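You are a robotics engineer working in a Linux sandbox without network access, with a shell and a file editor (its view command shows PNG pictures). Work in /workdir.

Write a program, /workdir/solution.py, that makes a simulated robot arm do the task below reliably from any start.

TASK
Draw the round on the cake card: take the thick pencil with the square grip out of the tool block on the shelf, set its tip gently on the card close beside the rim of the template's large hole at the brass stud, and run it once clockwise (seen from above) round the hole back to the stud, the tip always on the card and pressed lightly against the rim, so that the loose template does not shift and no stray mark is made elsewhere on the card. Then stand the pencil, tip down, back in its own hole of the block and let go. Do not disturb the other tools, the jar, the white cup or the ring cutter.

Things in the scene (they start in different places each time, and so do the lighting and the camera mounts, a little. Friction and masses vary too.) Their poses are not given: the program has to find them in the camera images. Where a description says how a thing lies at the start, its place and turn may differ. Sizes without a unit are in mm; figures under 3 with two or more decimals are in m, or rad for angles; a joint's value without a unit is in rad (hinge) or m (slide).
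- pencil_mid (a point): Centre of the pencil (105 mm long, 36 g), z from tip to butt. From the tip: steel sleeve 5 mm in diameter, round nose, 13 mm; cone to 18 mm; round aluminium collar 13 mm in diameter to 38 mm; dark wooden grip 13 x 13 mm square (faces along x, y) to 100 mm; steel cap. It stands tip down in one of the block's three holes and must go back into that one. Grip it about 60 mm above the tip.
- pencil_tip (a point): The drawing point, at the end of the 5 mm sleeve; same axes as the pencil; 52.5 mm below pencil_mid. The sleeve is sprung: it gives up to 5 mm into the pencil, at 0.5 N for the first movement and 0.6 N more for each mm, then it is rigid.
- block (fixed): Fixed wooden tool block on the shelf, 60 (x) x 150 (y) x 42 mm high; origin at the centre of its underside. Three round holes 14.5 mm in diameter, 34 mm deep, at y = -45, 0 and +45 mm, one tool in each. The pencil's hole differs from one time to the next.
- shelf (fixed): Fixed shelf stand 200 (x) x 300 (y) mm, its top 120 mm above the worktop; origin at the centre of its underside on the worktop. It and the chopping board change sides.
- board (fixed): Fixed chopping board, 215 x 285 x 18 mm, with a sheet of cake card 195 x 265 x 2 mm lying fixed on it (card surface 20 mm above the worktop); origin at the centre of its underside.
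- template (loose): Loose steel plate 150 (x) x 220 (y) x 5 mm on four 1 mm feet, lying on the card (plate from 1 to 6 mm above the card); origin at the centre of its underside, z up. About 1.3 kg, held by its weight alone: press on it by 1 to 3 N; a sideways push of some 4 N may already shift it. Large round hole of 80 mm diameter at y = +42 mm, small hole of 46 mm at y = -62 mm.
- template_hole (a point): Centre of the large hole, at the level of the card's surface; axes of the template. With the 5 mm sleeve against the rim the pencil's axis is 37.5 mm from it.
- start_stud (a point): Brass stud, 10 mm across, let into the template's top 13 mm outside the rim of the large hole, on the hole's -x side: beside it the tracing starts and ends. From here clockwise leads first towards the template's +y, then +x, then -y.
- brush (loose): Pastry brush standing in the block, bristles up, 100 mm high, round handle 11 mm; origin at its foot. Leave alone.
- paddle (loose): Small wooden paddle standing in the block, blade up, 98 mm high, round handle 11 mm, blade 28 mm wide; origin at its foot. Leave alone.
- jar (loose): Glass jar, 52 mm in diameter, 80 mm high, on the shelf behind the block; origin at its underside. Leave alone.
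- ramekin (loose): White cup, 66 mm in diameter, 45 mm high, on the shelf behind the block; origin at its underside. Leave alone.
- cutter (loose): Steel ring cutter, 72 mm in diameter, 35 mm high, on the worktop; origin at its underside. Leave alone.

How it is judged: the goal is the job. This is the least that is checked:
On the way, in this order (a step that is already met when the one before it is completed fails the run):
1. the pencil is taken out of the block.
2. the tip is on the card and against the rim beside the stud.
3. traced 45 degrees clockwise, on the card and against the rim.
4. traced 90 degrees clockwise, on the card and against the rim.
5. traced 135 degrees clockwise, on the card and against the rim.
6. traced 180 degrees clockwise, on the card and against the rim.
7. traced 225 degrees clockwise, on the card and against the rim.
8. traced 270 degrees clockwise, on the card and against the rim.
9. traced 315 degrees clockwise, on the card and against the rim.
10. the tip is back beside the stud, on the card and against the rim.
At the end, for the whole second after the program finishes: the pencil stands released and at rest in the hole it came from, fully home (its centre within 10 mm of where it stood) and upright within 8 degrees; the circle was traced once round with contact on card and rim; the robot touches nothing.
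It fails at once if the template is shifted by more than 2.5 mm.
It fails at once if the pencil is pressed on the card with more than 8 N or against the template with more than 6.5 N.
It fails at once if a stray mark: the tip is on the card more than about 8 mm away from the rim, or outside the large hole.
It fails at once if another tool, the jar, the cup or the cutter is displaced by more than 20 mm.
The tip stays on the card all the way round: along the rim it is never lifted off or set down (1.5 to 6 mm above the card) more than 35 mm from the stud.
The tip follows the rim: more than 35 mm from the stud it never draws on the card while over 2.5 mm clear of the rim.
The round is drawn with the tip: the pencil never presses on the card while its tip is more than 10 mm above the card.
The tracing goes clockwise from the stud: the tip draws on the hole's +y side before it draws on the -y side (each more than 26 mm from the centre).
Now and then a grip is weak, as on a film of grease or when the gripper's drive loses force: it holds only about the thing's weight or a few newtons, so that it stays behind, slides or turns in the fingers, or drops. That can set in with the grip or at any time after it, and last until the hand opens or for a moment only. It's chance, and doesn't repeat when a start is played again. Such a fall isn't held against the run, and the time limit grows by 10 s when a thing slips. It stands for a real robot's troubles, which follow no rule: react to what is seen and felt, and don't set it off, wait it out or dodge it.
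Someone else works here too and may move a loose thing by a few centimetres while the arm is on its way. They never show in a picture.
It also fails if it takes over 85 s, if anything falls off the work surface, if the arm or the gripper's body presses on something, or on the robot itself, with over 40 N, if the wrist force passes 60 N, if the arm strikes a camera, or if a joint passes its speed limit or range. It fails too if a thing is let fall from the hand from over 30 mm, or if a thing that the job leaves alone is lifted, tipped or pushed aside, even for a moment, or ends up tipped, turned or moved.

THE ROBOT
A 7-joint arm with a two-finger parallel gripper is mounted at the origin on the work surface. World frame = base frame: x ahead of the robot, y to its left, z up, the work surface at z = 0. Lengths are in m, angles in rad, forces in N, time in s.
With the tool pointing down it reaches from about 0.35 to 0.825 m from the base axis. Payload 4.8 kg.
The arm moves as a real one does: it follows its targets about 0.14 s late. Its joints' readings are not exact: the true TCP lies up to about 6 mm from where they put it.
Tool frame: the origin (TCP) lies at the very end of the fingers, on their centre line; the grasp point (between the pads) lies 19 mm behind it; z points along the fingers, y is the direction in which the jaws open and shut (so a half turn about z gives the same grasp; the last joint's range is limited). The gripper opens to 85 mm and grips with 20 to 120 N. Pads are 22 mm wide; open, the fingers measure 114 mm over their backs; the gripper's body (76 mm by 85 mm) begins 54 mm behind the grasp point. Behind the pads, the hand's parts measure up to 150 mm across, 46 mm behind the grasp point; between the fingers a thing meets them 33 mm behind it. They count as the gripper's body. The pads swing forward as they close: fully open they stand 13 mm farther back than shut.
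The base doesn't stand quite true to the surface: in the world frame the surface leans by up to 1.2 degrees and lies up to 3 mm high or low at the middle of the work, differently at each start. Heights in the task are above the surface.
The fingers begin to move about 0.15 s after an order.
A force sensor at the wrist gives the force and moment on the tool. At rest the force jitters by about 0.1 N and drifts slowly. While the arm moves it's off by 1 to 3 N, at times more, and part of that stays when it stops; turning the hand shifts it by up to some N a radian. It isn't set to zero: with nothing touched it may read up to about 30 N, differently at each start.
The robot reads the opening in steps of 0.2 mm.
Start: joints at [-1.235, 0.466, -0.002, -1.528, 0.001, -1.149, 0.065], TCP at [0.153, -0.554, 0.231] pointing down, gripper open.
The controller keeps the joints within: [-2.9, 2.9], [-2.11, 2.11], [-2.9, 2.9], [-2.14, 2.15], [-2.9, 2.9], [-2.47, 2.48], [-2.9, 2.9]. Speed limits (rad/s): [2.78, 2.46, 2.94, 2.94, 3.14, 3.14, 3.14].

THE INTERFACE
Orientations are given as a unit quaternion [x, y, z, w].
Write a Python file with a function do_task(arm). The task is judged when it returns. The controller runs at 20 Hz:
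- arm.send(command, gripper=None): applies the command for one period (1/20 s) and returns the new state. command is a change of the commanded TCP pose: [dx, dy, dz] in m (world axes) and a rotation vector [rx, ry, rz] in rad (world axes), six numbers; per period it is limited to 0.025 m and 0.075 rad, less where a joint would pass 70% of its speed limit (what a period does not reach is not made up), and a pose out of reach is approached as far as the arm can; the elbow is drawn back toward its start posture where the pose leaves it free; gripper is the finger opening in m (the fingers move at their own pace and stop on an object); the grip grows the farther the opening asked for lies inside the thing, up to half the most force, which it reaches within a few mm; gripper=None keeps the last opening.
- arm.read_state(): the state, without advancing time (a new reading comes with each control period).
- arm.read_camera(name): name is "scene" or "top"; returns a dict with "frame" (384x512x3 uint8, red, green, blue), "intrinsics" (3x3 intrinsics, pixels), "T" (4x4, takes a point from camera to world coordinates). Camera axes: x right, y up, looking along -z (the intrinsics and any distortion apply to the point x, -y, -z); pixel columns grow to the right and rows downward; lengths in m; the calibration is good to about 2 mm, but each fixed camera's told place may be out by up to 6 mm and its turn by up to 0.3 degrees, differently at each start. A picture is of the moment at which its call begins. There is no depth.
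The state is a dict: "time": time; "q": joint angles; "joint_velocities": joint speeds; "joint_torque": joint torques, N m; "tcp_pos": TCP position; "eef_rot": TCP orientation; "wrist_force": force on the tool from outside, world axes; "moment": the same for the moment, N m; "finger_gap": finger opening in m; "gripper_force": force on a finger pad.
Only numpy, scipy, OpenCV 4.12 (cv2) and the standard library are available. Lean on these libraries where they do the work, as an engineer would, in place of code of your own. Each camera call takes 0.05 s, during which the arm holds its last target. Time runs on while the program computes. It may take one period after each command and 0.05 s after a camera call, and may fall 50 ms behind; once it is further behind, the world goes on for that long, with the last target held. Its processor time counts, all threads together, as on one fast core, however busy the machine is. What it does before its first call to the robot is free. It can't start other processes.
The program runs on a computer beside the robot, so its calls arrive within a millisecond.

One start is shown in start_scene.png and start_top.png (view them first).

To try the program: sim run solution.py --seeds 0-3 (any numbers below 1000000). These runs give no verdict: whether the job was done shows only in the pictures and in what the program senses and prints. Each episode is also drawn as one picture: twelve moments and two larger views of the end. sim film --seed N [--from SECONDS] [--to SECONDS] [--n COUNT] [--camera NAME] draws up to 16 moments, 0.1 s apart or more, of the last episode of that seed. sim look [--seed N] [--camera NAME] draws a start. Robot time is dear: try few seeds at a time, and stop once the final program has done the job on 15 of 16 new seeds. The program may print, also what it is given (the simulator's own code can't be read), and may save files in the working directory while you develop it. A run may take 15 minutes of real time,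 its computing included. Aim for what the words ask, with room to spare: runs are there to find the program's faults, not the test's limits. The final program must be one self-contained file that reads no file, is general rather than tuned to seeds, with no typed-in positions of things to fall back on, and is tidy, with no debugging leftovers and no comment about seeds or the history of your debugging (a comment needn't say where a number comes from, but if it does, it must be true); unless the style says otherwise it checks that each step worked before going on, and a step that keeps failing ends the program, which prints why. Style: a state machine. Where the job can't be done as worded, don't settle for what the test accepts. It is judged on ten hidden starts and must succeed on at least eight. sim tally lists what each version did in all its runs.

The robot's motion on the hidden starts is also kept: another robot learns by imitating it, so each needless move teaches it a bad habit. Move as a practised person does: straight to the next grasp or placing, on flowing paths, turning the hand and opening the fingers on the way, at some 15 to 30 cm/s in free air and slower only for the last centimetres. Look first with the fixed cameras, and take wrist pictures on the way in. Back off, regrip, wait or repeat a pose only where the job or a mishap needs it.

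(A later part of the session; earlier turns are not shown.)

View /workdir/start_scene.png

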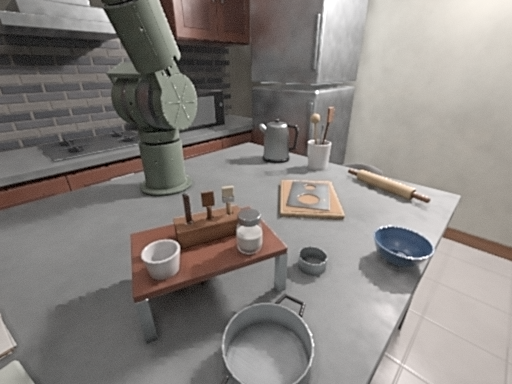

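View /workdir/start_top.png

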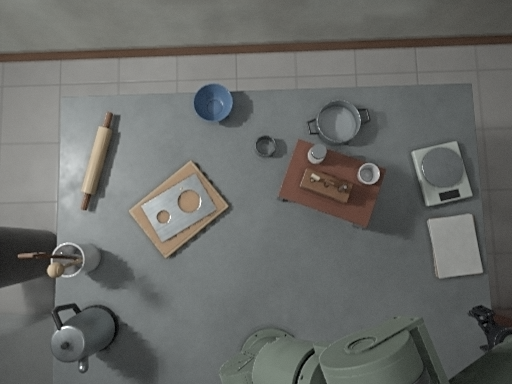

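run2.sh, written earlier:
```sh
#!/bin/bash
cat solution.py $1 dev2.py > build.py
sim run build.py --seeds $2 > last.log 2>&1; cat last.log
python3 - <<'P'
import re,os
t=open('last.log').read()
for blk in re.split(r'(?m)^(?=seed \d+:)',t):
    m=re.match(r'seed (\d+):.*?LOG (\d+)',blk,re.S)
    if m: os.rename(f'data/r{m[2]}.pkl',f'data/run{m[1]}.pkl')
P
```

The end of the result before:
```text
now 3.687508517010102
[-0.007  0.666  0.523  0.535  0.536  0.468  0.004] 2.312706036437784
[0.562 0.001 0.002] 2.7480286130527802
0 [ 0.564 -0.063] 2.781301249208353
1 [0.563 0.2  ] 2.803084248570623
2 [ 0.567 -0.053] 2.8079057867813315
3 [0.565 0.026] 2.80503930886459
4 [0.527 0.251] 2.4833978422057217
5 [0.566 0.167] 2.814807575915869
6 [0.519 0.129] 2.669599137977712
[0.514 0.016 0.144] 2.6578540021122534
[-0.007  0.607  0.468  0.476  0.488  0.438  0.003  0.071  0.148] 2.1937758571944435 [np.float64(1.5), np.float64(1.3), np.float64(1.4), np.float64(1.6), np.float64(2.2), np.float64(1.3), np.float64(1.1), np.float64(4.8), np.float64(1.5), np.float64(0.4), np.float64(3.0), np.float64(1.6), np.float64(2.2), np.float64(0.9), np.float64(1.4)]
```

```bash
cd /workdir && python3 - <<'E'
import pickle,numpy as np
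exec(open('solution.py').read())
np.set_printoptions(precision=1,suppress=True,linewidth=200)
for gain in (0,.08,.15,.25):
  E=[]
  for n in (1,3,5,7,9,12,13,14,2,4,6,8,10,11,15):
    L=pickle.load(open(f'data/run{n}.pkl','rb')); S=L['steps']; g=lambda k:np.array([l[k] for l in S]); t=g('time'); q=g('q'); tag=g('tag'); q0=q[0]
    qd=gaussian_filter1d(np.gradient(q,t,axis=0),3,axis=0); i0=np.where(tag=='touch_down')[0][0]; m=np.zeros(7); e=[]
    for i in range(i0-40,i0+200):
        J=arm_jacobian(q[i],S[i]['tcp_pos']); f=np.linalg.svd(J)[2][-1]; f*=np.sign(f[4])
        d=f@(ELBOW_PULL*(q0-q[i])+m)
        m=m+gain*f*(f@S[i]['joint_velocities']-d)
        if i>=i0: e.append((f@qd[i+3]-d)*1e3)
    E.append(e)
  E=np.array(E); print(gain,np.sqrt((E**2).mean(0))[::12],'mean L',E[:8].mean(0)[::24])
E
```

```text
0 [13.5  8.9  7.9  6.8  5.4  4.3  3.3  2.7  1.7  1.5  1.2  1.1  1.4  1.   1.1  0.8  0.8] mean L [15.4  7.8  5.1  3.6  1.9  0.3 -0.5  0.  -0.1]
0.08 [22.2  6.2  2.4  2.4  2.7  2.6  2.4  2.5  2.1  2.2  2.1  1.8  1.9  0.9  1.   0.9  0.7] mean L [23.5 -0.9 -3.1 -2.6 -2.3 -2.5 -2.1 -0.7 -0.5]
0.15 [21.4  3.1  2.1  2.4  2.3  2.2  2.   2.2  1.4  1.9  1.9  1.7  1.8  0.7  1.   1.   0.7] mean L [21.3 -2.4 -2.6 -2.2 -1.6 -2.1 -1.8 -0.5 -0.4]
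0.25 [17.7  2.2  1.9  2.2  2.   2.1  1.8  2.3  1.1  1.8  1.8  1.7  1.8  0.7  1.   1.2  0.9] mean L [17.7 -2.3 -2.2 -2.  -1.2 -2.  -1.7 -0.5 -0.4]
```

```bash
cd /workdir && cp solution.py sol_v3.py && python3 - <<'E'
s=open('solution.py').read()
def sub(a,b):
    global s
    assert s.count(a)==1,(a,s.count(a))
    s=s.replace(a,b)
sub("self.direction, self.wound = np.zeros(7), np.zeros(7)","self.direction, self.wound, self.extra_pull = np.zeros((3, 7))")
sub("free @ (ELBOW_PULL * (self.posture - q))","free @ (ELBOW_PULL * (self.posture - q) + self.extra_pull)")
sub('''        inverse = np.linalg.pinv(jacobian)
        plain''','''        self.extra_pull += 0.15 * free * (free @ self.state["joint_velocities"] - drift)
        inverse = np.linalg.pinv(jacobian)
        plain''')
sub('''        return lsq_linear(rows, np.r_[abs(ways) * CREEP - ways * plain, 0, 0, 0], bounds, "bvls").x[:3] * PERIOD
''','''        wanted = np.r_[abs(ways) * CREEP - ways * plain, 0, 0, 0]
        return lsq_linear(rows, wanted, bounds, "bvls").x[:3] * PERIOD
''')
open('solution.py','w').write(s)
E
./run2.sh f0.py 13,5 | grep -v '^    [0-9]'; python3 tr2.py 13 5; cp pics/p.png pics/p0.png; python3 jq.py 13; python3 -c "
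import cv2,numpy as np,pickle
from scipy.spatial.transform import Rotation as R
cv2.imwrite('pics/p.png',np.vstack([cv2.imread('pics/p0.png'),cv2.imread('pics/p.png')]))
for n in (13,5,204,11,10):
    S=[s for s in pickle.load(open(f'data/run{n}.pkl','rb'))['steps'] if s['tag']=='trace']
    print(n,[np.degrees(np.arccos(-R.from_quat(s['eef_rot']).apply([0,0,1])[2])).round() for s in (S[0],S[-1])])
"
```

View /workdir/pics/p.png

```text
seed 13: ran (31.22 s, 0.07 s of it while the program computed)
  peaks (forces smoothed over 0.04 s; joint_speed as a share of its limit): {'wrist_N': 16.76, 'joint_speed': 0.34}
  printed:
    traced with 0.6 to 3.0 N on the rim, 1.0 to 2.4 N on the card
    the template is seen 0.1 mm from where it lay
    the round is drawn and the pencil is back in its hole
    LOG 44949590
seed 5: ran (31.27 s, 0.07 s of it while the program computed)
  peaks (forces smoothed over 0.04 s; joint_speed as a share of its limit): {'wrist_N': 9.98, 'joint_speed': 0.32}
  printed:
    traced with 0.1 to 2.8 N on the rim, 1.2 to 2.5 N on the card
    the template is seen 0.0 mm from where it lay
    the round is drawn and the pencil is back in its hole
    LOG 40994373
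seed 5 drawn, picture: /workdir/pics/film_64_5.png
seed 13 drawn, picture: /workdir/pics/film_64_13.png
2 run
13 [0.57 0.95 1.74 2.63 2.97] 0.5018983515853783
5 [0.12 0.67 1.78 2.6  2.84] 0.5643729127809834
13 [np.float64(6.0), np.float64(16.0)]
5 [np.float64(6.0), np.float64(19.0)]
204 [np.float64(6.0), np.float64(13.0)]
11 [np.float64(4.0), np.float64(22.0)]
10 [np.float64(6.0), np.float64(12.0)]
```

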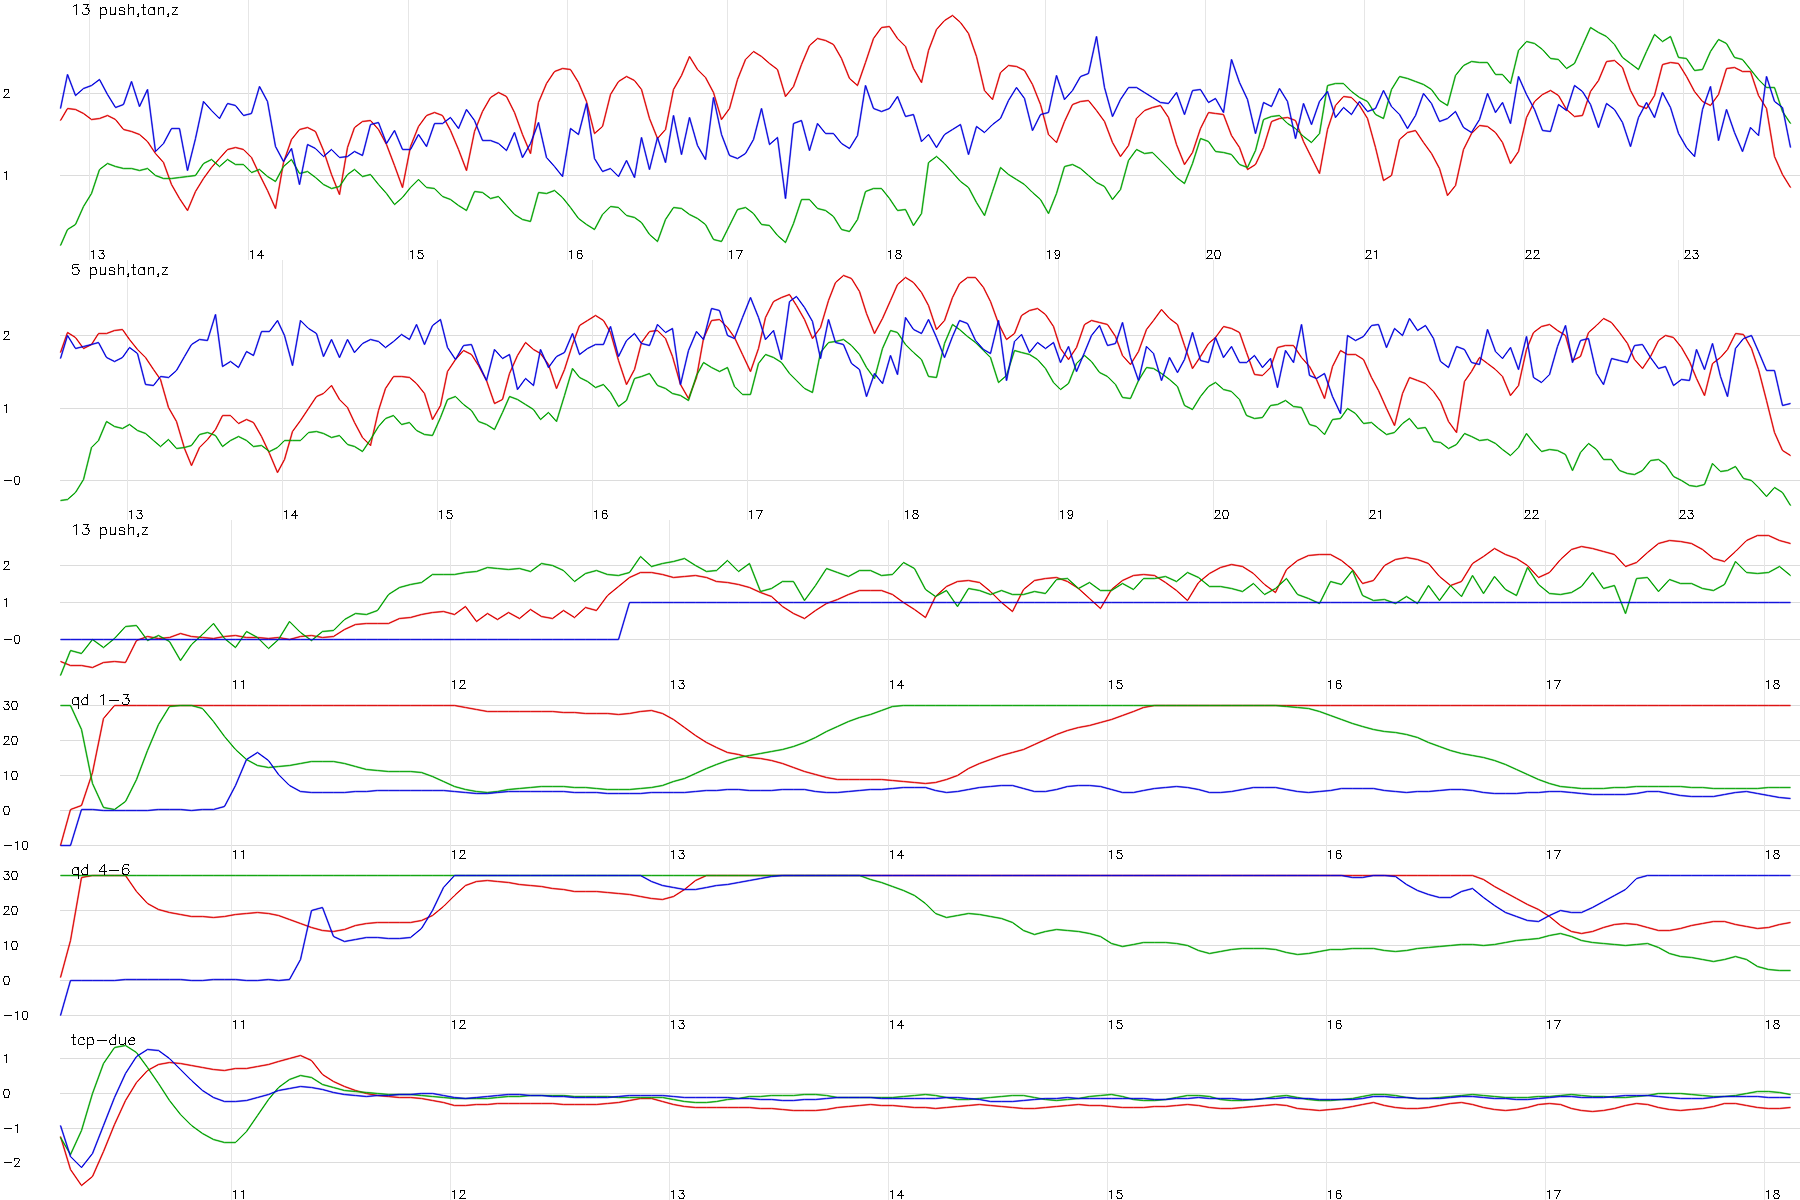

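```bash
cd /workdir && python3 -m pyflakes solution.py; awk 'length>110{print NR": "length}' solution.py; grep -n -i -E 'seed|debug|DBG|TODO|open\(' solution.py; sed -n '/^OPEN_GAP/,/^MAX_TRIES/p' solution.py; sim run solution.py --seeds 300-303
```

```text
OPEN_GAP = 0.036
FIRM_GRIP = 30.0           # N on a pad
CARRY_HEIGHT = 0.25        # of the tip, clear of the other tools
HOVER = 0.014              # of the tip above the card, where the feeling starts
HOVER_SPEED = 0.01
CLEARANCE = 0.0012         # between sleeve and rim where the tip lands
SLANT = 0.35               # of the way down, so that the tip passes the plate's edge farther in
RIM_FORCE, RIM_STIFFNESS = 1.9, 5500.0
CARD_FORCE, SLEEVE_PRELOAD, SLEEVE_RATE = 1.7, 0.5, 600.0
TRACE_SPEED = 0.024
# The joints' ways in the stroke, and the lean (sideways, outwards) that it starts from and then
# undoes about twice over. Joint 5 keeps going more easily one way on the left, the other on the right.
Stroke = collections.namedtuple("Stroke", "ways lean")
LEFT_STROKE = Stroke(np.array([-30, 30, 10, 30, 3, -30]), np.radians([-4.5, -8.5]))
RIGHT_STROKE = Stroke(np.array([-30, 30, 10, 30, -10, -30]), np.radians([-1.5, -9.5]))
WRIST_TO_TIP, WRIST_RANGE = 0.425, (0.46, 0.65)
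MAX_LEAN = np.radians(33)
MAX_TRIES = 4
seed 300: ran (31.57 s, 0.07 s of it while the program computed)
  peaks (forces smoothed over 0.04 s; joint_speed as a share of its limit): {'wrist_N': 16.1, 'joint_speed': 0.34}
  printed:
    traced with 0.8 to 3.4 N on the rim, 1.1 to 2.7 N on the card
    the template is seen 0.2 mm from where it lay
    the round is drawn and the pencil is back in its hole
seed 301: ran (31.72 s, 0.07 s of it while the program computed)
  peaks (forces smoothed over 0.04 s; joint_speed as a share of its limit): {'wrist_N': 11.08, 'joint_speed': 0.26}
  printed:
    traced with 0.8 to 2.6 N on the rim, 0.9 to 2.3 N on the card
    the template is seen 0.2 mm from where it lay
    the round is drawn and the pencil is back in its hole
seed 302: ran (31.02 s, 0.07 s of it while the program computed)
  peaks (forces smoothed over 0.04 s; joint_speed as a share of its limit): {'wrist_N': 9.18, 'joint_speed': 0.24}
  printed:
    traced with 0.7 to 3.1 N on the rim, 1.0 to 2.8 N on the card
    the template is seen 0.7 mm from where it lay
    the round is drawn and the pencil is back in its hole
seed 303: ran (32.52 s, 0.07 s of it while the program computed)
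  peaks (forces smoothed over 0.04 s; joint_speed as a share of its limit): {'wrist_N': 11.44, 'joint_speed': 0.29}
  printed:
    traced with 0.3 to 2.9 N on the rim, 1.1 to 2.6 N on the card
    the template is seen 0.6 mm from where it lay
    the round is drawn and the pencil is back in its hole
seed 300 drawn, picture: /workdir/pics/film_68_300.png
seed 301 drawn, picture: /workdir/pics/film_68_301.png
seed 302 drawn, picture: /workdir/pics/film_68_302.png
seed 303 drawn, picture: /workdir/pics/film_68_303.png
4 run
```

```bash
cd /workdir && sed -i 's/^CARD_FORCE, SLEEVE_PRELOAD, SLEEVE_RATE = 1.7, 0.5, 600.0/CARD_FORCE, SLEEVE_RATE = 1.7, 600.0/' solution.py && python3 - <<'E'
import re,collections
s=open('solution.py').read()
c=collections.Counter(re.findall(r'[A-Za-z_]\w+',s))
names=set(re.findall(r'\b[A-Z][A-Z_]+\b',s))|set(re.findall(r'def (\w+)',s))|set(re.findall(r'self\.(\w+)',s))
print([n for n in names if c[n]<2])
E
sed -n '/^# -* motion/,/^class Route/p' solution.py
```

```text
['INTER_LINEAR', 'INTER_AREA', 'BORDER_REPLICATE', 'do_task']
# ---------------------------------------------------------------- motion

PERIOD, LAG = 0.05, 0.132
TRAVEL_SPEED, ACCELERATION = 0.28, 0.5
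SENSOR_TO_TCP = 0.2
HAND_MOMENT = 1.0          # N m that the hand's weight would put on the sensor if held level
# A joint that reverses stands still until its servo has wound through the friction. FRICTION is
# the servo error (rad) that matches each joint's friction, WIND_TIME the servo's integral time.
FRICTION = np.array([3.7, 4.1, 3.1, 5.8, 4.9, 4.1, 0]) * 1e-3
WIND_TIME = 0.25
WIND_FORCE = 5.0           # with more force than this on the tool the servos stop winding
ELBOW_PULL = 0.52 * np.array([0, 1, 1, 1, 1, 1, 0])
# While drawing, joints 1-6 each keep turning one way and at least this fast (rad/s).
CREEP = np.array([4.5, 6, 4.5, 6, 4.5, 4.5]) * 1e-3
MAX_ROLL = np.array([0.12, 0.12, 0.06])


class Robot:
    """Follows poses closely, by cancelling joint friction, and reads contact forces."""

    def __init__(self, arm):
        self.arm = arm
        self.state = arm.read_state()
        self.posture = self.state["q"].copy()
        self.pos = self.state["tcp_pos"].copy()
        self.rot = Rotation.from_quat(self.state["eef_rot"])
        self.sent_pos, self.sent_rot = self.pos, self.rot
        self.trail = collections.deque([(self.time, *self.pos)], 8)
        self.trim = np.zeros(3)
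        self.direction, self.wound, self.extra_pull = np.zeros((3, 7))
        self.wrenches = collections.deque(maxlen=8)
        self.zero, self.feeling = np.zeros(6), False
        self.record, self.bias_rot, self.bias_slope = [], self.rot, np.zeros((3, 6))

    @property
    def time(self):
        return self.state["time"]

    def freedom(self, point):
        """Jacobian at a point, the joint motion that leaves the hand still, and its speed."""
        q = self.state["q"]
        jacobian = arm_jacobian(q, point)
        free = np.linalg.svd(jacobian)[2][-1]
        return jacobian, free, free @ (ELBOW_PULL * (self.posture - q) + self.extra_pull)

    def step(self, pos=None, rot=None, gap=None, in_air=False):
        pos = self.pos if pos is None else np.array(pos)
        rot = self.rot if rot is None else rot
        jacobian, free, drift = self.freedom(self.state["tcp_pos"])
        twist = np.r_[pos - self.pos, (rot * self.rot.inv()).as_rotvec()]
        turn = np.linalg.pinv(jacobian) @ twist + free * drift * PERIOD
        self.direction = np.clip(self.direction + turn / 1e-4, -1, 1)
        kick = FRICTION * (self.direction - self.wound)
        kick[6] = np.clip(-(free @ kick) / free[6], -0.02, 0.02)
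        if not self.loaded():
            self.wound += (self.direction - self.wound) * PERIOD / WIND_TIME
        kick = jacobian @ kick
        move = limited(pos + self.trim + kick[:3] - self.sent_pos, 0.0245)
        spin = limited((Rotation.from_rotvec(kick[3:]) * rot * self.sent_rot.inv()).as_rotvec(), 0.07)
        self.sent_pos, self.sent_rot = self.sent_pos + move, Rotation.from_rotvec(spin) * self.sent_rot
        self.pos, self.rot = pos, rot
        self.state = self.arm.send(np.r_[move, spin], gap)
        self.trail.append((self.time, *pos))
        weight = HAND_MOMENT * np.cross(hand_frame(self.state)[:, 2], -UP)
        wrench = np.r_[self.state["wrist_force"], self.state["moment"] - weight]
        self.record.append((self.time, self.state["tcp_pos"], self.state["eef_rot"], wrench, in_air))
        turned_by = (Rotation.from_quat(self.state["eef_rot"]) * self.bias_rot.inv()).as_rotvec()
        self.wrenches.append(wrench - turned_by @ self.bias_slope)

    def halt(self):
        (t0, *before), (t1, *last) = self.trail[-2], self.trail[-1]
        step = np.subtract(last, before) * PERIOD / (t1 - t0)
        for share in (0.8, 0.6, 0.4, 0.2, 0.0):
            self.step(self.pos + share * step)

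    def loaded(self):
        return self.feeling and np.linalg.norm(self.wrenches[-1][:3] - self.zero[:3]) > WIND_FORCE

    def rolling_turn(self, point, velocity, ways):
        """The least turn about a point, per period, that keeps joints 1-6 creeping one way.

        The signs of ways give the joints' directions, their sizes how much each joint counts.
        """
        jacobian, free, drift = self.freedom(point)
        self.extra_pull += 0.15 * free * (free @ self.state["joint_velocities"] - drift)
        inverse = np.linalg.pinv(jacobian)
        plain = (inverse[:, :3] @ velocity + free * drift)[:6]
        # Unknowns: the hand's turning speed, and by how much each joint outruns its creep.
        rows = np.block([[ways[:, None] * inverse[:6, 3:], -np.diag(abs(ways))],
                         [np.diag([1, 1, 0.35]), np.zeros((3, 6))]])
        bounds = np.r_[-MAX_ROLL, np.zeros(6)], np.r_[MAX_ROLL, np.full(6, np.inf)]
        wanted = np.r_[abs(ways) * CREEP - ways * plain, 0, 0, 0]
        return lsq_linear(rows, wanted, bounds, "bvls").x[:3] * PERIOD

    def due_pos(self):
        """Where the hand should be by now, given how late it follows."""
        trail = np.array(self.trail)
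        return np.array([np.interp(self.time - LAG, trail[:, 0], trail[:, k]) for k in (1, 2, 3)])

    def settle_trim(self):
        """Take out the small offset that the commanded pose gathers on fast moves."""
        self.trim += 0.1 * limited(self.due_pos() - self.state["tcp_pos"], 0.0006)

    def learn_bias(self):
        """Fit how the sensor's zero shifts as the hand turns, from the readings taken in free air."""
        times, places, quats, wrenches, in_air = map(np.array, zip(*self.record))
        turns = Rotation.from_quat(quats)
        axes = turns.apply(UP)
        swing = np.gradient(np.gradient(places - 0.1 * axes, times, axis=0), times, axis=0)
        wrenches[:, 3:] += HAND_MOMENT * np.cross(axes, swing / 9.81)
        self.bias_rot = turns[-1]
        terms = np.c_[(turns * self.bias_rot.inv()).as_rotvec(), np.ones(len(times))][in_air]
        for part, caution in ((np.s_[:3], 0.6), (np.s_[3:], 0.13)):
            normal = terms.T @ terms + np.diag([caution, caution, caution, 0]) ** 2
            self.bias_slope[:, part] = np.linalg.solve(normal, terms.T @ wrenches[in_air, part])[:3]

    def tare(self):
        self.zero, self.feeling = np.mean(self.wrenches, 0), True

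    def force(self, reach, samples=2):
        """Force on a point this far beyond the TCP; its side part comes from the steadier moment."""
        recent = np.array(self.wrenches) - self.zero
        axis = hand_frame(self.state)[:, 2]
        side = np.cross(recent[-1, 3:], axis) / (SENSOR_TO_TCP + reach)
        return side + axis * (recent[-samples:, :3].mean(0) @ axis)

    def look(self, name):
        """A picture and the arm's state at that moment."""
        state = self.arm.read_state()
        return View(self.arm.read_camera(name), name), state


def limited(vector, length):
    return vector * min(1.0, length / (np.linalg.norm(vector) + 1e-12))


def smoothstep(u):
    u = np.clip(u, 0, 1)
    return u * u * (3 - 2 * u)


def pointing_down(yaw):
    """Hand pointing down, its jaws closing along the horizontal direction yaw."""
    return Rotation.from_euler("xz", [np.pi, yaw - np.pi / 2])


class Route:
```

```bash
cd /workdir && sim run solution.py --seeds 304-307
```

```text
seed 304: ran (31.92 s, 0.07 s of it while the program computed)
  peaks (forces smoothed over 0.04 s; joint_speed as a share of its limit): {'wrist_N': 6.02, 'joint_speed': 0.35}
  printed:
    traced with 0.8 to 3.0 N on the rim, 0.9 to 2.1 N on the card
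    the template is seen 0.1 mm from where it lay
    the round is drawn and the pencil is back in its hole
seed 305: ran (30.42 s, 0.07 s of it while the program computed)
  peaks (forces smoothed over 0.04 s; joint_speed as a share of its limit): {'wrist_N': 5.74, 'joint_speed': 0.24}
  printed:
    traced with 0.7 to 3.2 N on the rim, 1.1 to 2.4 N on the card
    the template is seen 0.4 mm from where it lay
    the round is drawn and the pencil is back in its hole
seed 306: ran (34.37 s, 0.07 s of it while the program computed)
  peaks (forces smoothed over 0.04 s; joint_speed as a share of its limit): {'wrist_N': 10.3, 'joint_speed': 0.38}
  printed:
    traced with -0.7 to 3.0 N on the rim, 1.1 to 2.5 N on the card
    the template is seen 0.1 mm from where it lay
    the round is drawn and the pencil is back in its hole
seed 307: ran (33.77 s, 0.07 s of it while the program computed)
  peaks (forces smoothed over 0.04 s; joint_speed as a share of its limit): {'wrist_N': 11.2, 'joint_speed': 0.3}
  printed:
    traced with 0.8 to 3.1 N on the rim, 0.8 to 2.5 N on the card
    the template is seen 0.2 mm from where it lay
    the round is drawn and the pencil is back in its hole
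seed 304 drawn, picture: /workdir/pics/film_72_304.png
seed 305 drawn, picture: /workdir/pics/film_72_305.png
seed 306 drawn, picture: /workdir/pics/film_72_306.png
seed 307 drawn, picture: /workdir/pics/film_72_307.png
4 run
```

```bash
cd /workdir && ./run2.sh f0.py 306; python3 tr2.py 306; cp pics/p.png pics/p0.png; sed -i 's/t0+8)/t0+16)/' jq.py; python3 jq.py 306; python3 -c "
import cv2,numpy as np,pickle
cv2.imwrite('pics/p.png',np.vstack([cv2.imread('pics/p0.png'),cv2.imread('pics/p.png')]))
S=[s for s in pickle.load(open('data/run306.pkl','rb'))['steps'] if s['tag']=='trace']
print(S[0]['q'].round(2),S[-1]['q'].round(2))"
```

View /workdir/pics/p.png

```text
seed 306: ran (34.37 s, 0.07 s of it while the program computed)
  peaks (forces smoothed over 0.04 s; joint_speed as a share of its limit): {'wrist_N': 10.3, 'joint_speed': 0.38}
  printed:
    0.00 look [ 153.2 -553.7  230.6]
    0.00 reach [ 153.2 -553.7  230.6]
    3.42 grasp [ 439.6 -198.3  186.6]
    6.02 carry [ 435.1 -196.8  186.6]
    10.37 touch_down [483.8 372.5  99.9]
    12.12 find_rim [485.4 367.8  86.2]
    14.02 trace [486.2 363.9  86. ]
    traced with -0.7 to 3.0 N on the rim, 1.1 to 2.5 N on the card
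    25.92 carry_back [503.4 369.9  86.2]
    29.42 insert [ 436.5 -197.4  230.3]
    31.62 release [ 436.5 -197.4  183.9]
    31.92 withdraw [ 436.5 -197.4  183.9]
    the template is seen 0.1 mm from where it lay
    the round is drawn and the pencil is back in its hole
    LOG 44544864
seed 306 drawn, picture: /workdir/pics/film_73_306.png
1 run
306 [-0.72  0.1   1.75  2.65  3.03] 0.8294068874018768
[ 0.56  0.62  0.13 -1.67  0.02 -0.79  1.36] [ 0.34  0.82  0.27 -1.32  0.16 -1.23  0.92]
```

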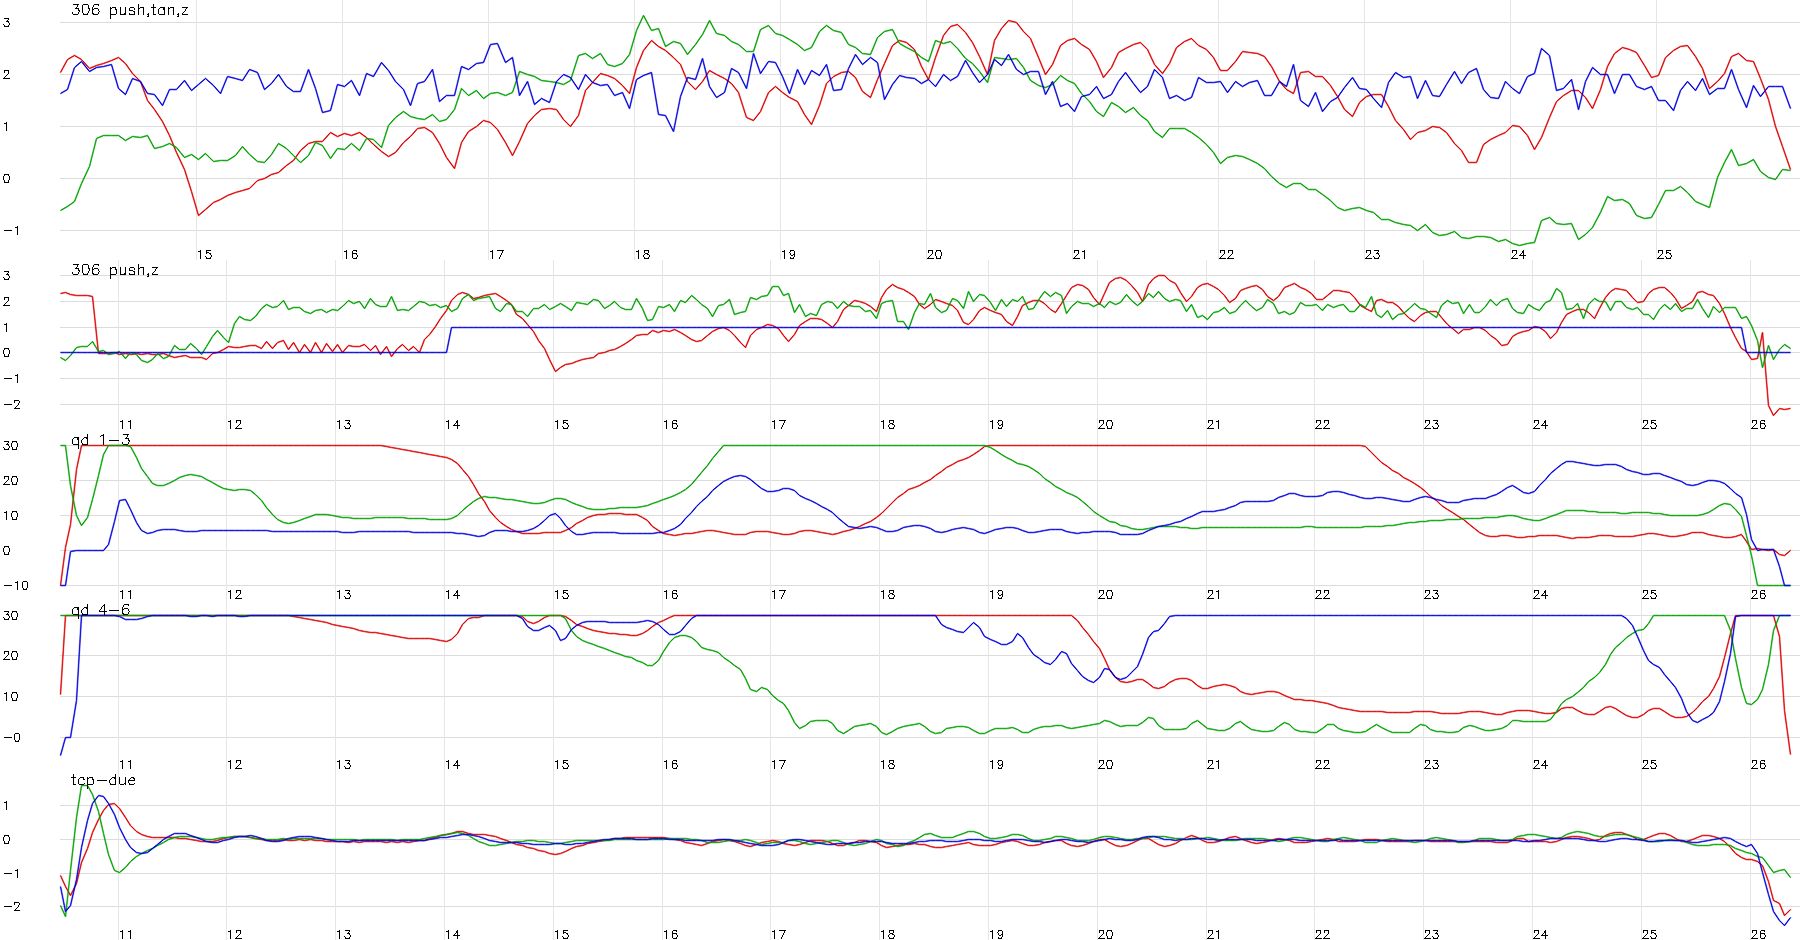

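```bash
cd /workdir && cat > bias.py <<'E'
import pickle,numpy as np,cv2,sys
from plot import plot
from scipy.spatial.transform import Rotation as R
np.set_printoptions(precision=2,suppress=True,linewidth=200)
def get(n):
    L=pickle.load(open(f'data/run{n}.pkl','rb')); S=L['steps']
    g=lambda k:np.array([l[k] for l in S]); t=g('time'); tag=g('tag'); rot=R.from_quat(g('eef_rot')); ax=rot.apply([0,0,1]); tip=g('tcp_pos')+ax*.059
    i0=np.where(tag=='touch_down')[0]; i0=i0[np.r_[0,np.where(np.diff(i0)>1)[0]+1][-1]]+8
    tr=np.where(tag=='trace')[0]; tr=tr[tr>i0][:-6]
    w=g('w'); f=np.cross(w[:,3:],ax)/.259+ax*(w[:,:3]*ax).sum(1)[:,None]
    raw=g('moment')-np.cross(ax,[0,0,-1]); raw=raw-raw[i0-8:i0].mean(0); F=g('wrist_force')-g('wrist_force')[i0-8:i0].mean(0)
    fr=np.cross(raw,ax)/.259+ax*(F*ax).sum(1)[:,None]
    c=(tip[tr].max(0)+tip[tr].min(0))/2; o=(tip-c)*[1,1,0]; o/=np.linalg.norm(o,axis=1)[:,None]; tan=np.cross(o,[0,0,1])
    turn=(rot*rot[i0].inv()).as_rotvec()
    return dict(t=t[tr]-t[i0],f=f[tr],fr=fr[tr],o=o[tr],tan=tan[tr],turn=turn[tr],after=f[tr[-1]+6:tr[-1]+9].mean(0),F=w[tr,:3])
def fit(D,key='f'):
    f=D[key]; m=D['t']>D['t'][0]+.5; u=D['t']/D['t'][-1]
    y=-(f*D['tan']).sum(1); p=-(f*D['o']).sum(1)
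    # y + b.t = d + mu*(p + b.o - 1.9)
    mu=.25
    B=(-D['tan']+mu*D['o'])[:,:2]*u[:,None]
    x=np.linalg.lstsq(np.c_[B,np.ones(len(u))][m],(y-mu*(p-1.9))[m],rcond=None)[0]
    r=(y-mu*(p-1.9))-np.c_[B,np.ones(len(u))]@x
    return x,r[m].std()
NS=(306,13,5,204,11,10,8,12,14,15,6,7,9)
if __name__=='__main__':
  for n in NS:
    D=get(n); x,r=fit(D); xr,rr=fit(D,'fr'); print(n,'b,d',x,'res %.2f'%r,'| raw',xr,'| after',D['after'],'turn',D['turn'][-1])
E
python3 bias.py
```

```text
306 b,d [-2.43  0.55  1.3 ] res 0.19 | raw [-1.84  1.64  1.19] | after [ 0.   -0.08  1.27] turn [0.19 0.42 0.47]
13 b,d [ 0.18 -1.46  1.13] res 0.16 | raw [-0.36 -1.39  1.08] | after [-0.1  -1.73  1.01] turn [0.19 0.33 0.4 ]
5 b,d [-0.15  0.84  1.07] res 0.15 | raw [-0.27 -0.15  1.15] | after [0.19 0.55 0.68] turn [0.14 0.39 0.47]
204 b,d [-0.26  0.3   1.36] res 0.18 | raw [-0.05 -0.23  1.35] | after [0.08 0.28 0.05] turn [ 0.21  0.31 -0.02]
11 b,d [-0.26  0.46  1.24] res 0.15 | raw [-0.27  0.37  1.25] | after [-0.51 -0.39  1.38] turn [0.23 0.31 0.02]
10 b,d [ 0.38 -0.38  1.19] res 0.15 | raw [ 0.16 -1.34  1.31] | after [-0.08 -0.64  1.41] turn [0.14 0.33 0.07]
8 b,d [-0.41  0.18  1.08] res 0.15 | raw [ 0.14 -0.29  1.07] | after [ 0.38 -0.85  0.91] turn [ 0.3   0.23 -0.57]
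12 b,d [0.19 0.21 1.23] res 0.14 | raw [-0.13  0.76  1.16] | after [-0.06 -0.29  1.07] turn [0.07 0.36 0.26]
14 b,d [0.06 0.19 1.03] res 0.13 | raw [0.06 0.34 0.99] | after [ 0.2  -0.2   0.24] turn [0.14 0.33 0.22]
15 b,d [-0.02  0.22  1.29] res 0.16 | raw [-0.33 -0.21  1.31] | after [-0.24 -0.25  1.04] turn [ 0.17  0.29 -0.36]
Traceback (most recent call last):
  File "/workdir/bias.py", line 28, in <module>
    D=get(n); x,r=fit(D); xr,rr=fit(D,'fr'); print(n,'b,d',x,'res %.2f'%r,'| raw',xr,'| after',D['after'],'turn',D['turn'][-1])
  File "/workdir/bias.py", line 10, in get
    w=g('w'); f=np.cross(w[:,3:],ax)/.259+ax*(w[:,:3]*ax).sum(1)[:,None]
  File "/workdir/bias.py", line 7, in <lambda>
    g=lambda k:np.array([l[k] for l in S]); t=g('time'); tag=g('tag'); rot=R.from_quat(g('eef_rot')); ax=rot.apply([0,0,1]); tip=g('tcp_pos')+ax*.059
                         ~^^^
KeyError: 'w'
```

```bash
cd /workdir && cat > bias2.py <<'E'
from bias import *
NS=(306,13,5,204,11,10,8,12,14,15)
def run(D,ss=2.2,sd=.25,q=.05,noise=.4,mu=.25,d0=1.2):
    x=np.array([0,0,d0]); P=np.diag([ss,ss,sd])**2; out=[]
    for i in range(len(D['t'])):
        u=np.linalg.norm(D['turn'][i]); o,t,f=D['o'][i,:2],D['tan'][i,:2],D['f'][i,:2]
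        if i>10:
            P=P+np.diag([q,q,0])**2
            row=np.r_[u*(mu*o-t),1]; y=f@(mu*o-t)+mu*1.9
            k=P@row/(row@P@row+noise**2); x=x+k*(y-row@x); P=P-np.outer(k,row@P)
        out.append(u*x[:2]@o)
    return np.array(out)
DS={n:get(n) for n in NS}
def truth(D):
    x,_=fit(D); return (D['o'][:,:2]@x[:2])*D['t']/D['t'][-1]
for kw in (dict(),dict(sd=.15),dict(sd=.4),dict(q=0),dict(q=.15),dict(noise=.8),dict(ss=1.3),dict(d0=1.0),dict(d0=1.5),dict(mu=.15),dict(mu=.35)):
    print(kw,np.array([abs(run(D,**kw)-truth(D)).max() for D in DS.values()]))
print('none',np.array([abs(truth(D)).max() for D in DS.values()]))
ims=[]
for n in (306,13,5,204):
    D=DS[n]; p=-(D['f']*D['o']).sum(1); plot(D['t'],[(str(n),np.c_[run(D),truth(D),p+truth(D)])],'pics/p.png',H=220); ims.append(cv2.imread('pics/p.png'))
cv2.imwrite('pics/p.png',np.vstack(ims))
for n in NS:
    L=pickle.load(open(f'data/run{n}.pkl','rb')); S=L['steps']; g=lambda k:np.array([l[k] for l in S]); tag=g('tag'); ax=R.from_quat(g('eef_rot')).apply([0,0,1]); tip=g('tcp_pos')+ax*.059
    tr=np.where(tag=='trace')[0]; tr=tr[np.r_[0,np.where(np.diff(tr)>1)[0]+1][-1]:][:-6]; D=DS[n]; fz=g('w')[:,2]
    z=(tip[tr,2]-tip[tr[0],2])*1e3; cb=slice(tr[-1]+12,tr[-1]+22)
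    print(n,'z',z[::24].round(1),z[-1].round(1),'fz',D['f'][:15,2].mean().round(1),D['f'][-15:,2].mean().round(1),'air',(g('w')[cb,:3]*-ax[cb]).sum(1).round(1))
E
python3 bias2.py
```

View /workdir/pics/p.png

```text
{} [0.8  0.41 0.19 0.4  0.22 0.28 0.46 0.25 0.43 0.23]
{'sd': 0.15} [0.8  0.41 0.21 0.38 0.22 0.28 0.46 0.26 0.45 0.23]
{'sd': 0.4} [0.81 0.41 0.16 0.41 0.23 0.28 0.45 0.24 0.39 0.24]
{'q': 0} [0.81 0.41 0.19 0.4  0.22 0.28 0.47 0.25 0.44 0.23]
{'q': 0.15} [0.78 0.4  0.25 0.4  0.28 0.34 0.36 0.22 0.39 0.25]
{'noise': 0.8} [0.85 0.39 0.13 0.35 0.2  0.26 0.18 0.14 0.24 0.17]
{'ss': 1.3} [0.84 0.39 0.16 0.37 0.22 0.28 0.2  0.15 0.26 0.19]
{'d0': 1.0} [0.86 0.39 0.19 0.45 0.22 0.29 0.43 0.22 0.36 0.28]
{'d0': 1.5} [0.72 0.44 0.35 0.37 0.23 0.3  0.5  0.33 0.54 0.2 ]
{'mu': 0.15} [0.8  0.42 0.34 0.47 0.23 0.35 0.34 0.25 0.35 0.28]
{'mu': 0.35} [0.8  0.41 0.26 0.37 0.21 0.29 0.59 0.29 0.5  0.23]
none [1.97 1.09 0.69 0.33 0.52 0.45 0.44 0.26 0.18 0.19]
306 z [ 0.  -0.1  0.1  0.2  0.4  0.7  0.9  0.9  0.9  1.1] 1.1 fz 1.9 1.7 air [-1.2 -0.7 -0.6 -0.7 -1.  -1.2  0.3  1.4  0.6  1.6]
13 z [ 0.   0.1 -0.1 -0.3 -0.7 -0.8 -0.7 -0.6 -0.5] -0.5 fz 1.9 1.6 air [-0.4 -0.3 -1.3 -0.5  0.2 -0.3 -0.7 -0.2  0.5  0.5]
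5 z [ 0.  -0.1 -0.1  0.1  0.3  0.6  0.7  0.6  0.6  0.4] 0.4 fz 1.7 1.6 air [ 0.4 -0.   0.6  0.1 -0.8  0.2 -0.3  0.6  1.3 -1.1]
204 z [ 0.  -0.1 -0.2 -0.2 -0.2 -0.1  0.2  0.5  0.9] 1.1 fz 1.5 1.8 air [-1.3 -0.7 -1.5 -1.8 -1.1  0.5 -0.2 -0.1 -0.1 -1.7]
11 z [ 0.  -0.1 -0.   0.1  0.3  0.4  0.3  0.1 -0.3] -0.5 fz 1.6 1.6 air [-1.  -1.2 -1.8 -0.7  0.1  1.1 -0.3 -0.3 -0.1 -0.9]
10 z [ 0.   0.1  0.2 -0.2 -0.6 -1.1 -1.4 -1.3 -0.9] -0.7 fz 1.9 2.1 air [-0.9 -1.4 -1.1 -0.1  0.2  0.1 -0.5  0.4  0.2  0. ]
8 z [ 0.  -0.2 -0.1 -0.1  0.   0.1  0.1  0.2  0.3] 0.3 fz 1.5 1.5 air [-0.6 -1.  -0.7 -0.5 -0.3  0.1  0.5 -0.3 -0.4  0.1]
12 z [ 0.   0.1  0.  -0.2 -0.2  0.   0.3  0.5  0.5] 0.3 fz 1.9 1.6 air [-1.7 -1.9 -0.6 -0.6 -1.9 -0.4 -0.2 -0.4  1.6 -0.6]
14 z [ 0.   0.  -0.  -0.2 -0.2 -0.2  0.1  0.5  0.7] 0.7 fz 1.8 1.3 air [-0.8  0.5 -0.4  0.1 -0.6  0.2  0.3  0.4 -0.5  0.3]
15 z [ 0.  -0.1  0.   0.1  0.2 -0.1 -0.3 -0.6 -0.8 -1.1] -1.1 fz 1.7 1.5 air [-0.4 -1.1 -1.1  0.4 -1.2 -2.1 -2.2 -1.  -0.7 -1. ]
```

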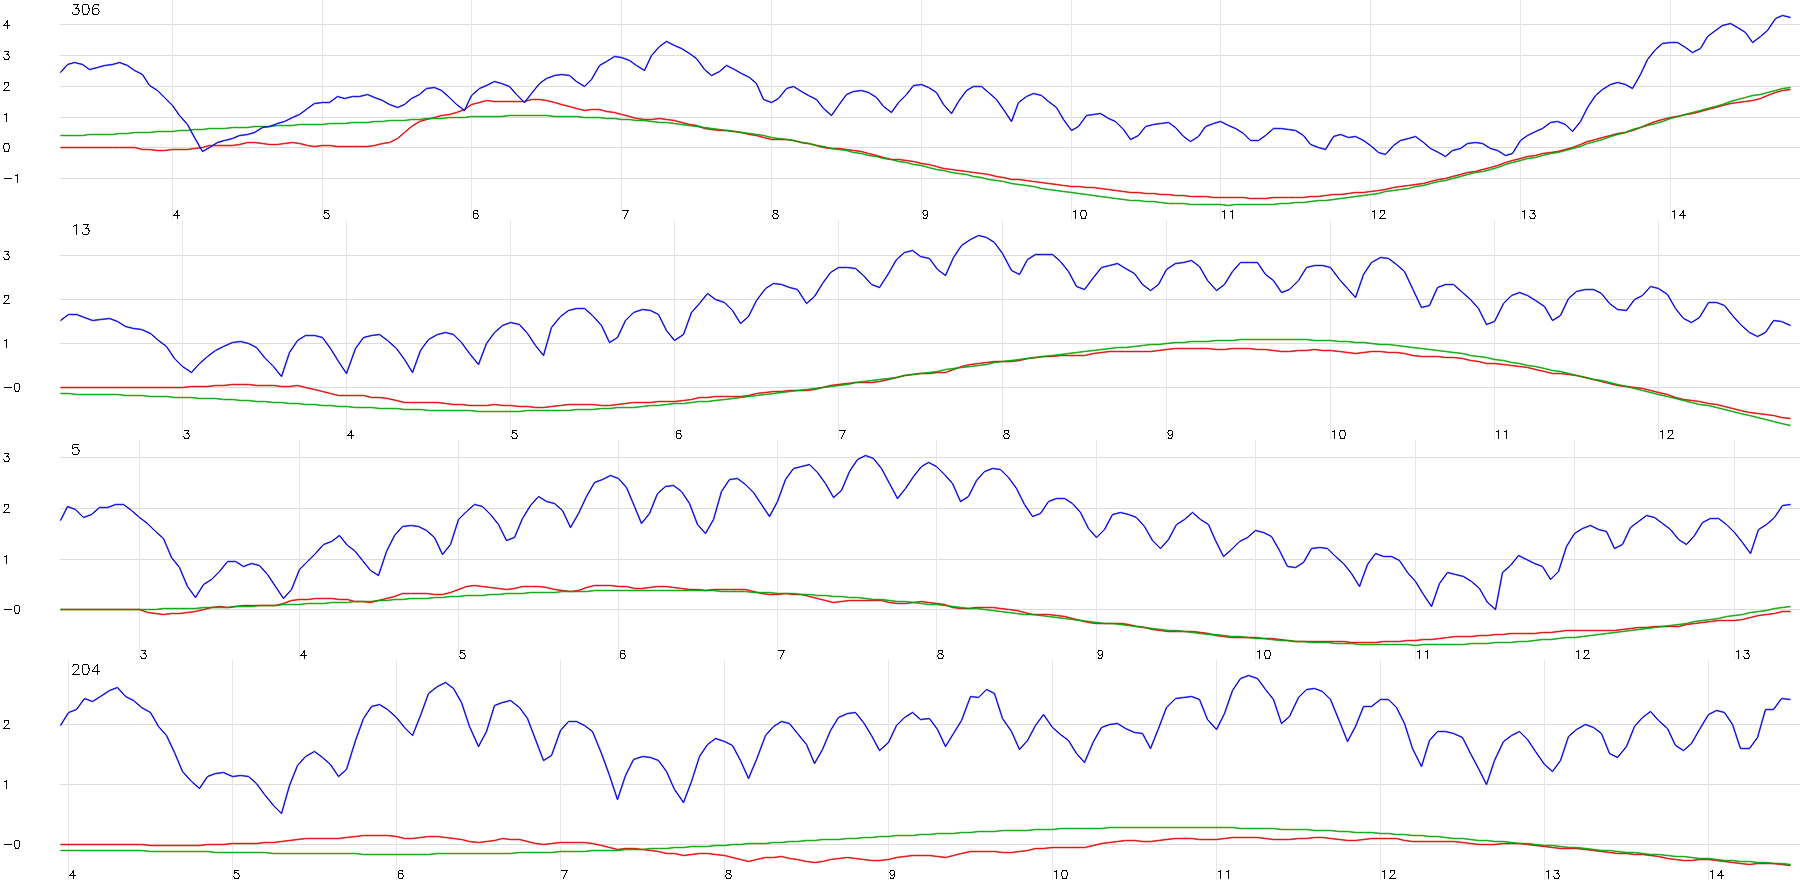

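```bash
cd /workdir && cp solution.py sol_v4.py && python3 - <<'E'
s=open('solution.py').read()
def sub(a,b):
    global s
    assert s.count(a)==1,(a,s.count(a))
    s=s.replace(a,b)
sub("RIM_FORCE, RIM_STIFFNESS = 1.9, 5500.0","RIM_FORCE, RIM_STIFFNESS, RIM_FRICTION = 1.9, 5500.0, 0.25")
sub("CARD_FORCE, SLEEVE_RATE = 1.7, 600.0","CARD_FORCE, SLEEVE_RATE = 2.0, 600.0")
sub("self.press_level > self.aimed[2] + 0.001","self.press_level > self.aimed[2] + 0.0005")
sub('''class Job:
''','''class Tracker:
    """A small Kalman filter whose state wanders a little each period."""

    def __init__(self, state, cov, wander):
        self.state, self.cov, self.wander = np.array(state), cov, np.diag(wander) ** 2

    def update(self, row, miss, noise):
        cov = self.cov + self.wander
        gain = cov @ row / (row @ cov @ row + noise ** 2)
        self.state, self.cov = self.state + gain * miss, cov - np.outer(gain, row @ cov)


class Rim:
    """What the force on the moving tip tells of the circle and of the sensor's drifting zero."""

    def __init__(self, tip, out):
        self.squeeze = RIM_FORCE / RIM_STIFFNESS
        self.first = np.r_[(tip - (TRACE_RADIUS + self.squeeze) * out)[:2], TRACE_RADIUS]
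        along = np.cross(out, UP)
        # The circle's centre and radius; the zero's shift per radian of the hand's turn, and the drag.
        self.circle = Tracker(self.first, 0.0012 ** 2 * np.outer(along, along) + 1e-4 ** 2 * np.eye(3),
                              [6e-5, 6e-5, 3e-5])
        self.drift = Tracker([0, 0, 1.3], np.diag([1.8, 1.8, 0.25]) ** 2, [0.05, 0.05, 0])

    def feel(self, tip, force, turn, sliding):
        """Take in the force with the tip's due place and the hand's turn; return the rim's push."""
        offset = tip[:2] - self.circle.state[:2]
        out = offset / np.linalg.norm(offset)
        side = force[:2] - turn * self.drift.state[:2]
        push = -side @ out
        self.circle.update(np.r_[out, 1], offset @ out - push / RIM_STIFFNESS - self.circle.state[2], 2e-4)
        if sliding:
            # At a given push the drag is the same all round, so a swing in it is the sensor's.
            sense = RIM_FRICTION * out + [-out[1], out[0]]
            drag = side @ sense + RIM_FRICTION * RIM_FORCE
            self.drift.update(np.r_[turn * sense, 1], drag - self.drift.state[2], 0.5)
        return push

    def even_out(self, push):
        """Take out the force error that remains because the filter trails a shifting circle."""
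        asked = self.squeeze * RIM_STIFFNESS + 1.2 * PERIOD * (RIM_FORCE - push)
        self.squeeze = np.clip(asked, RIM_FORCE - 1.2, RIM_FORCE + 0.9) / RIM_STIFFNESS

    def point(self, angle, height):
        return at_height(self.circle.state, height) + (self.circle.state[2] + self.squeeze) * heading(angle)

    def shift(self):
        return np.linalg.norm(self.circle.state - self.first)


class Job:
''')
a=s.index("    def trace(self)"); b=s.index("        self.drawn = True")
s=s[:a]+'''    def trace(self):
        """Run once clockwise round the rim, slowing down whenever the touch is lost."""
        robot = self.robot
        angle, speed, adrift = self.stud_angle, 0.0, 0.0
        rim, level, felt = Rim(self.tip_target(), heading(angle)), self.press_level, []
        while (done := self.stud_angle - angle) < 2 * np.pi + np.radians(4):
            force = self.tip_force()
            push = rim.feel(robot.due_pos() + self.tip_reading() - robot.state["tcp_pos"], force,
                            (robot.rot * robot.bias_rot.inv()).magnitude(), sliding=done > 0.1)
            felt.append((push, force[2]))
            in_touch = push > 0.4 and force[2] > 0.4
            adrift = max(adrift + (-PERIOD if in_touch else PERIOD), 0)
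            given = max(rim.shift(), level - self.press_level)
            # Near the stud a new start does no harm; farther on it would break the line.
            if given > 0.015 or (done < 1 and (given > 0.008 or adrift > 3)):
                raise Slipped("the pencil gives way in the fingers")
            if in_touch and done > 0.9:
                rim.even_out(push)
            wanted = min(TRACE_SPEED, 0.007 + 0.04 * done) if in_touch else 0.003
            speed += np.clip(wanted - speed, -0.08 * PERIOD, 0.025 * PERIOD)
            angle -= speed * PERIOD / TRACE_RADIUS
            # The sleeve takes up a rising card, whereas a drifting sensor must not lift the tip off.
            self.press_level = min(self.press_level, level + 0.0012)
            self.move_tip(rim.point(angle, self.tip_target()[2] + self.press_speed() * PERIOD))
'''+s[b:]
open('solution.py','w').write(s)
E
python3 -m pyflakes solution.py; awk 'length>110{print NR": "length}' solution.py
./run2.sh f0.py 306,204 | grep -v '^    [0-9]'; python3 - <<'E'
from bias import *
ims=[]
for n in (306,204):
    D=get(n); x,r=fit(D); b=(D['o'][:,:2]@x[:2])*D['t']/D['t'][-1]; p=-(D['f']*D['o']).sum(1); print(n,x,r,np.percentile(p+b,[0,5,50,95,100]))
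    plot(D['t'],[(f'{n} true push, bias, fz',np.c_[p+b,b,D['f'][:,2]])],'pics/p.png',H=260); ims.append(cv2.imread('pics/p.png'))
cv2.imwrite('pics/p.png',np.vstack(ims))
E
```

View /workdir/pics/p.png

```text
seed 306: ran (34.28 s, 0.07 s of it while the program computed)
  peaks (forces smoothed over 0.04 s; joint_speed as a share of its limit): {'wrist_N': 10.37, 'joint_speed': 0.38}
  printed:
    traced with -0.6 to 3.2 N on the rim, 1.7 to 2.9 N on the card
    the template is seen 0.2 mm from where it lay
    the round is drawn and the pencil is back in its hole
    LOG 44544864
seed 204: ran (32.62 s, 0.07 s of it while the program computed)
  peaks (forces smoothed over 0.04 s; joint_speed as a share of its limit): {'wrist_N': 4.39, 'joint_speed': 0.35}
  printed:
    the tip has landed high; making sure that it is inside the hole
    traced with 0.7 to 2.9 N on the rim, 1.5 to 2.8 N on the card
    the template is seen 0.1 mm from where it lay
    the round is drawn and the pencil is back in its hole
    LOG 40241894
seed 204 drawn, picture: /workdir/pics/film_75_204.png
seed 306 drawn, picture: /workdir/pics/film_75_306.png
2 run
306 [-2.48  0.51  1.45] 0.2491647903879492 [-0.15  0.33  1.78  2.78  3.01]
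204 [-0.26  0.28  1.48] 0.19231454109878515 [0.74 1.13 1.93 2.51 2.88]
```

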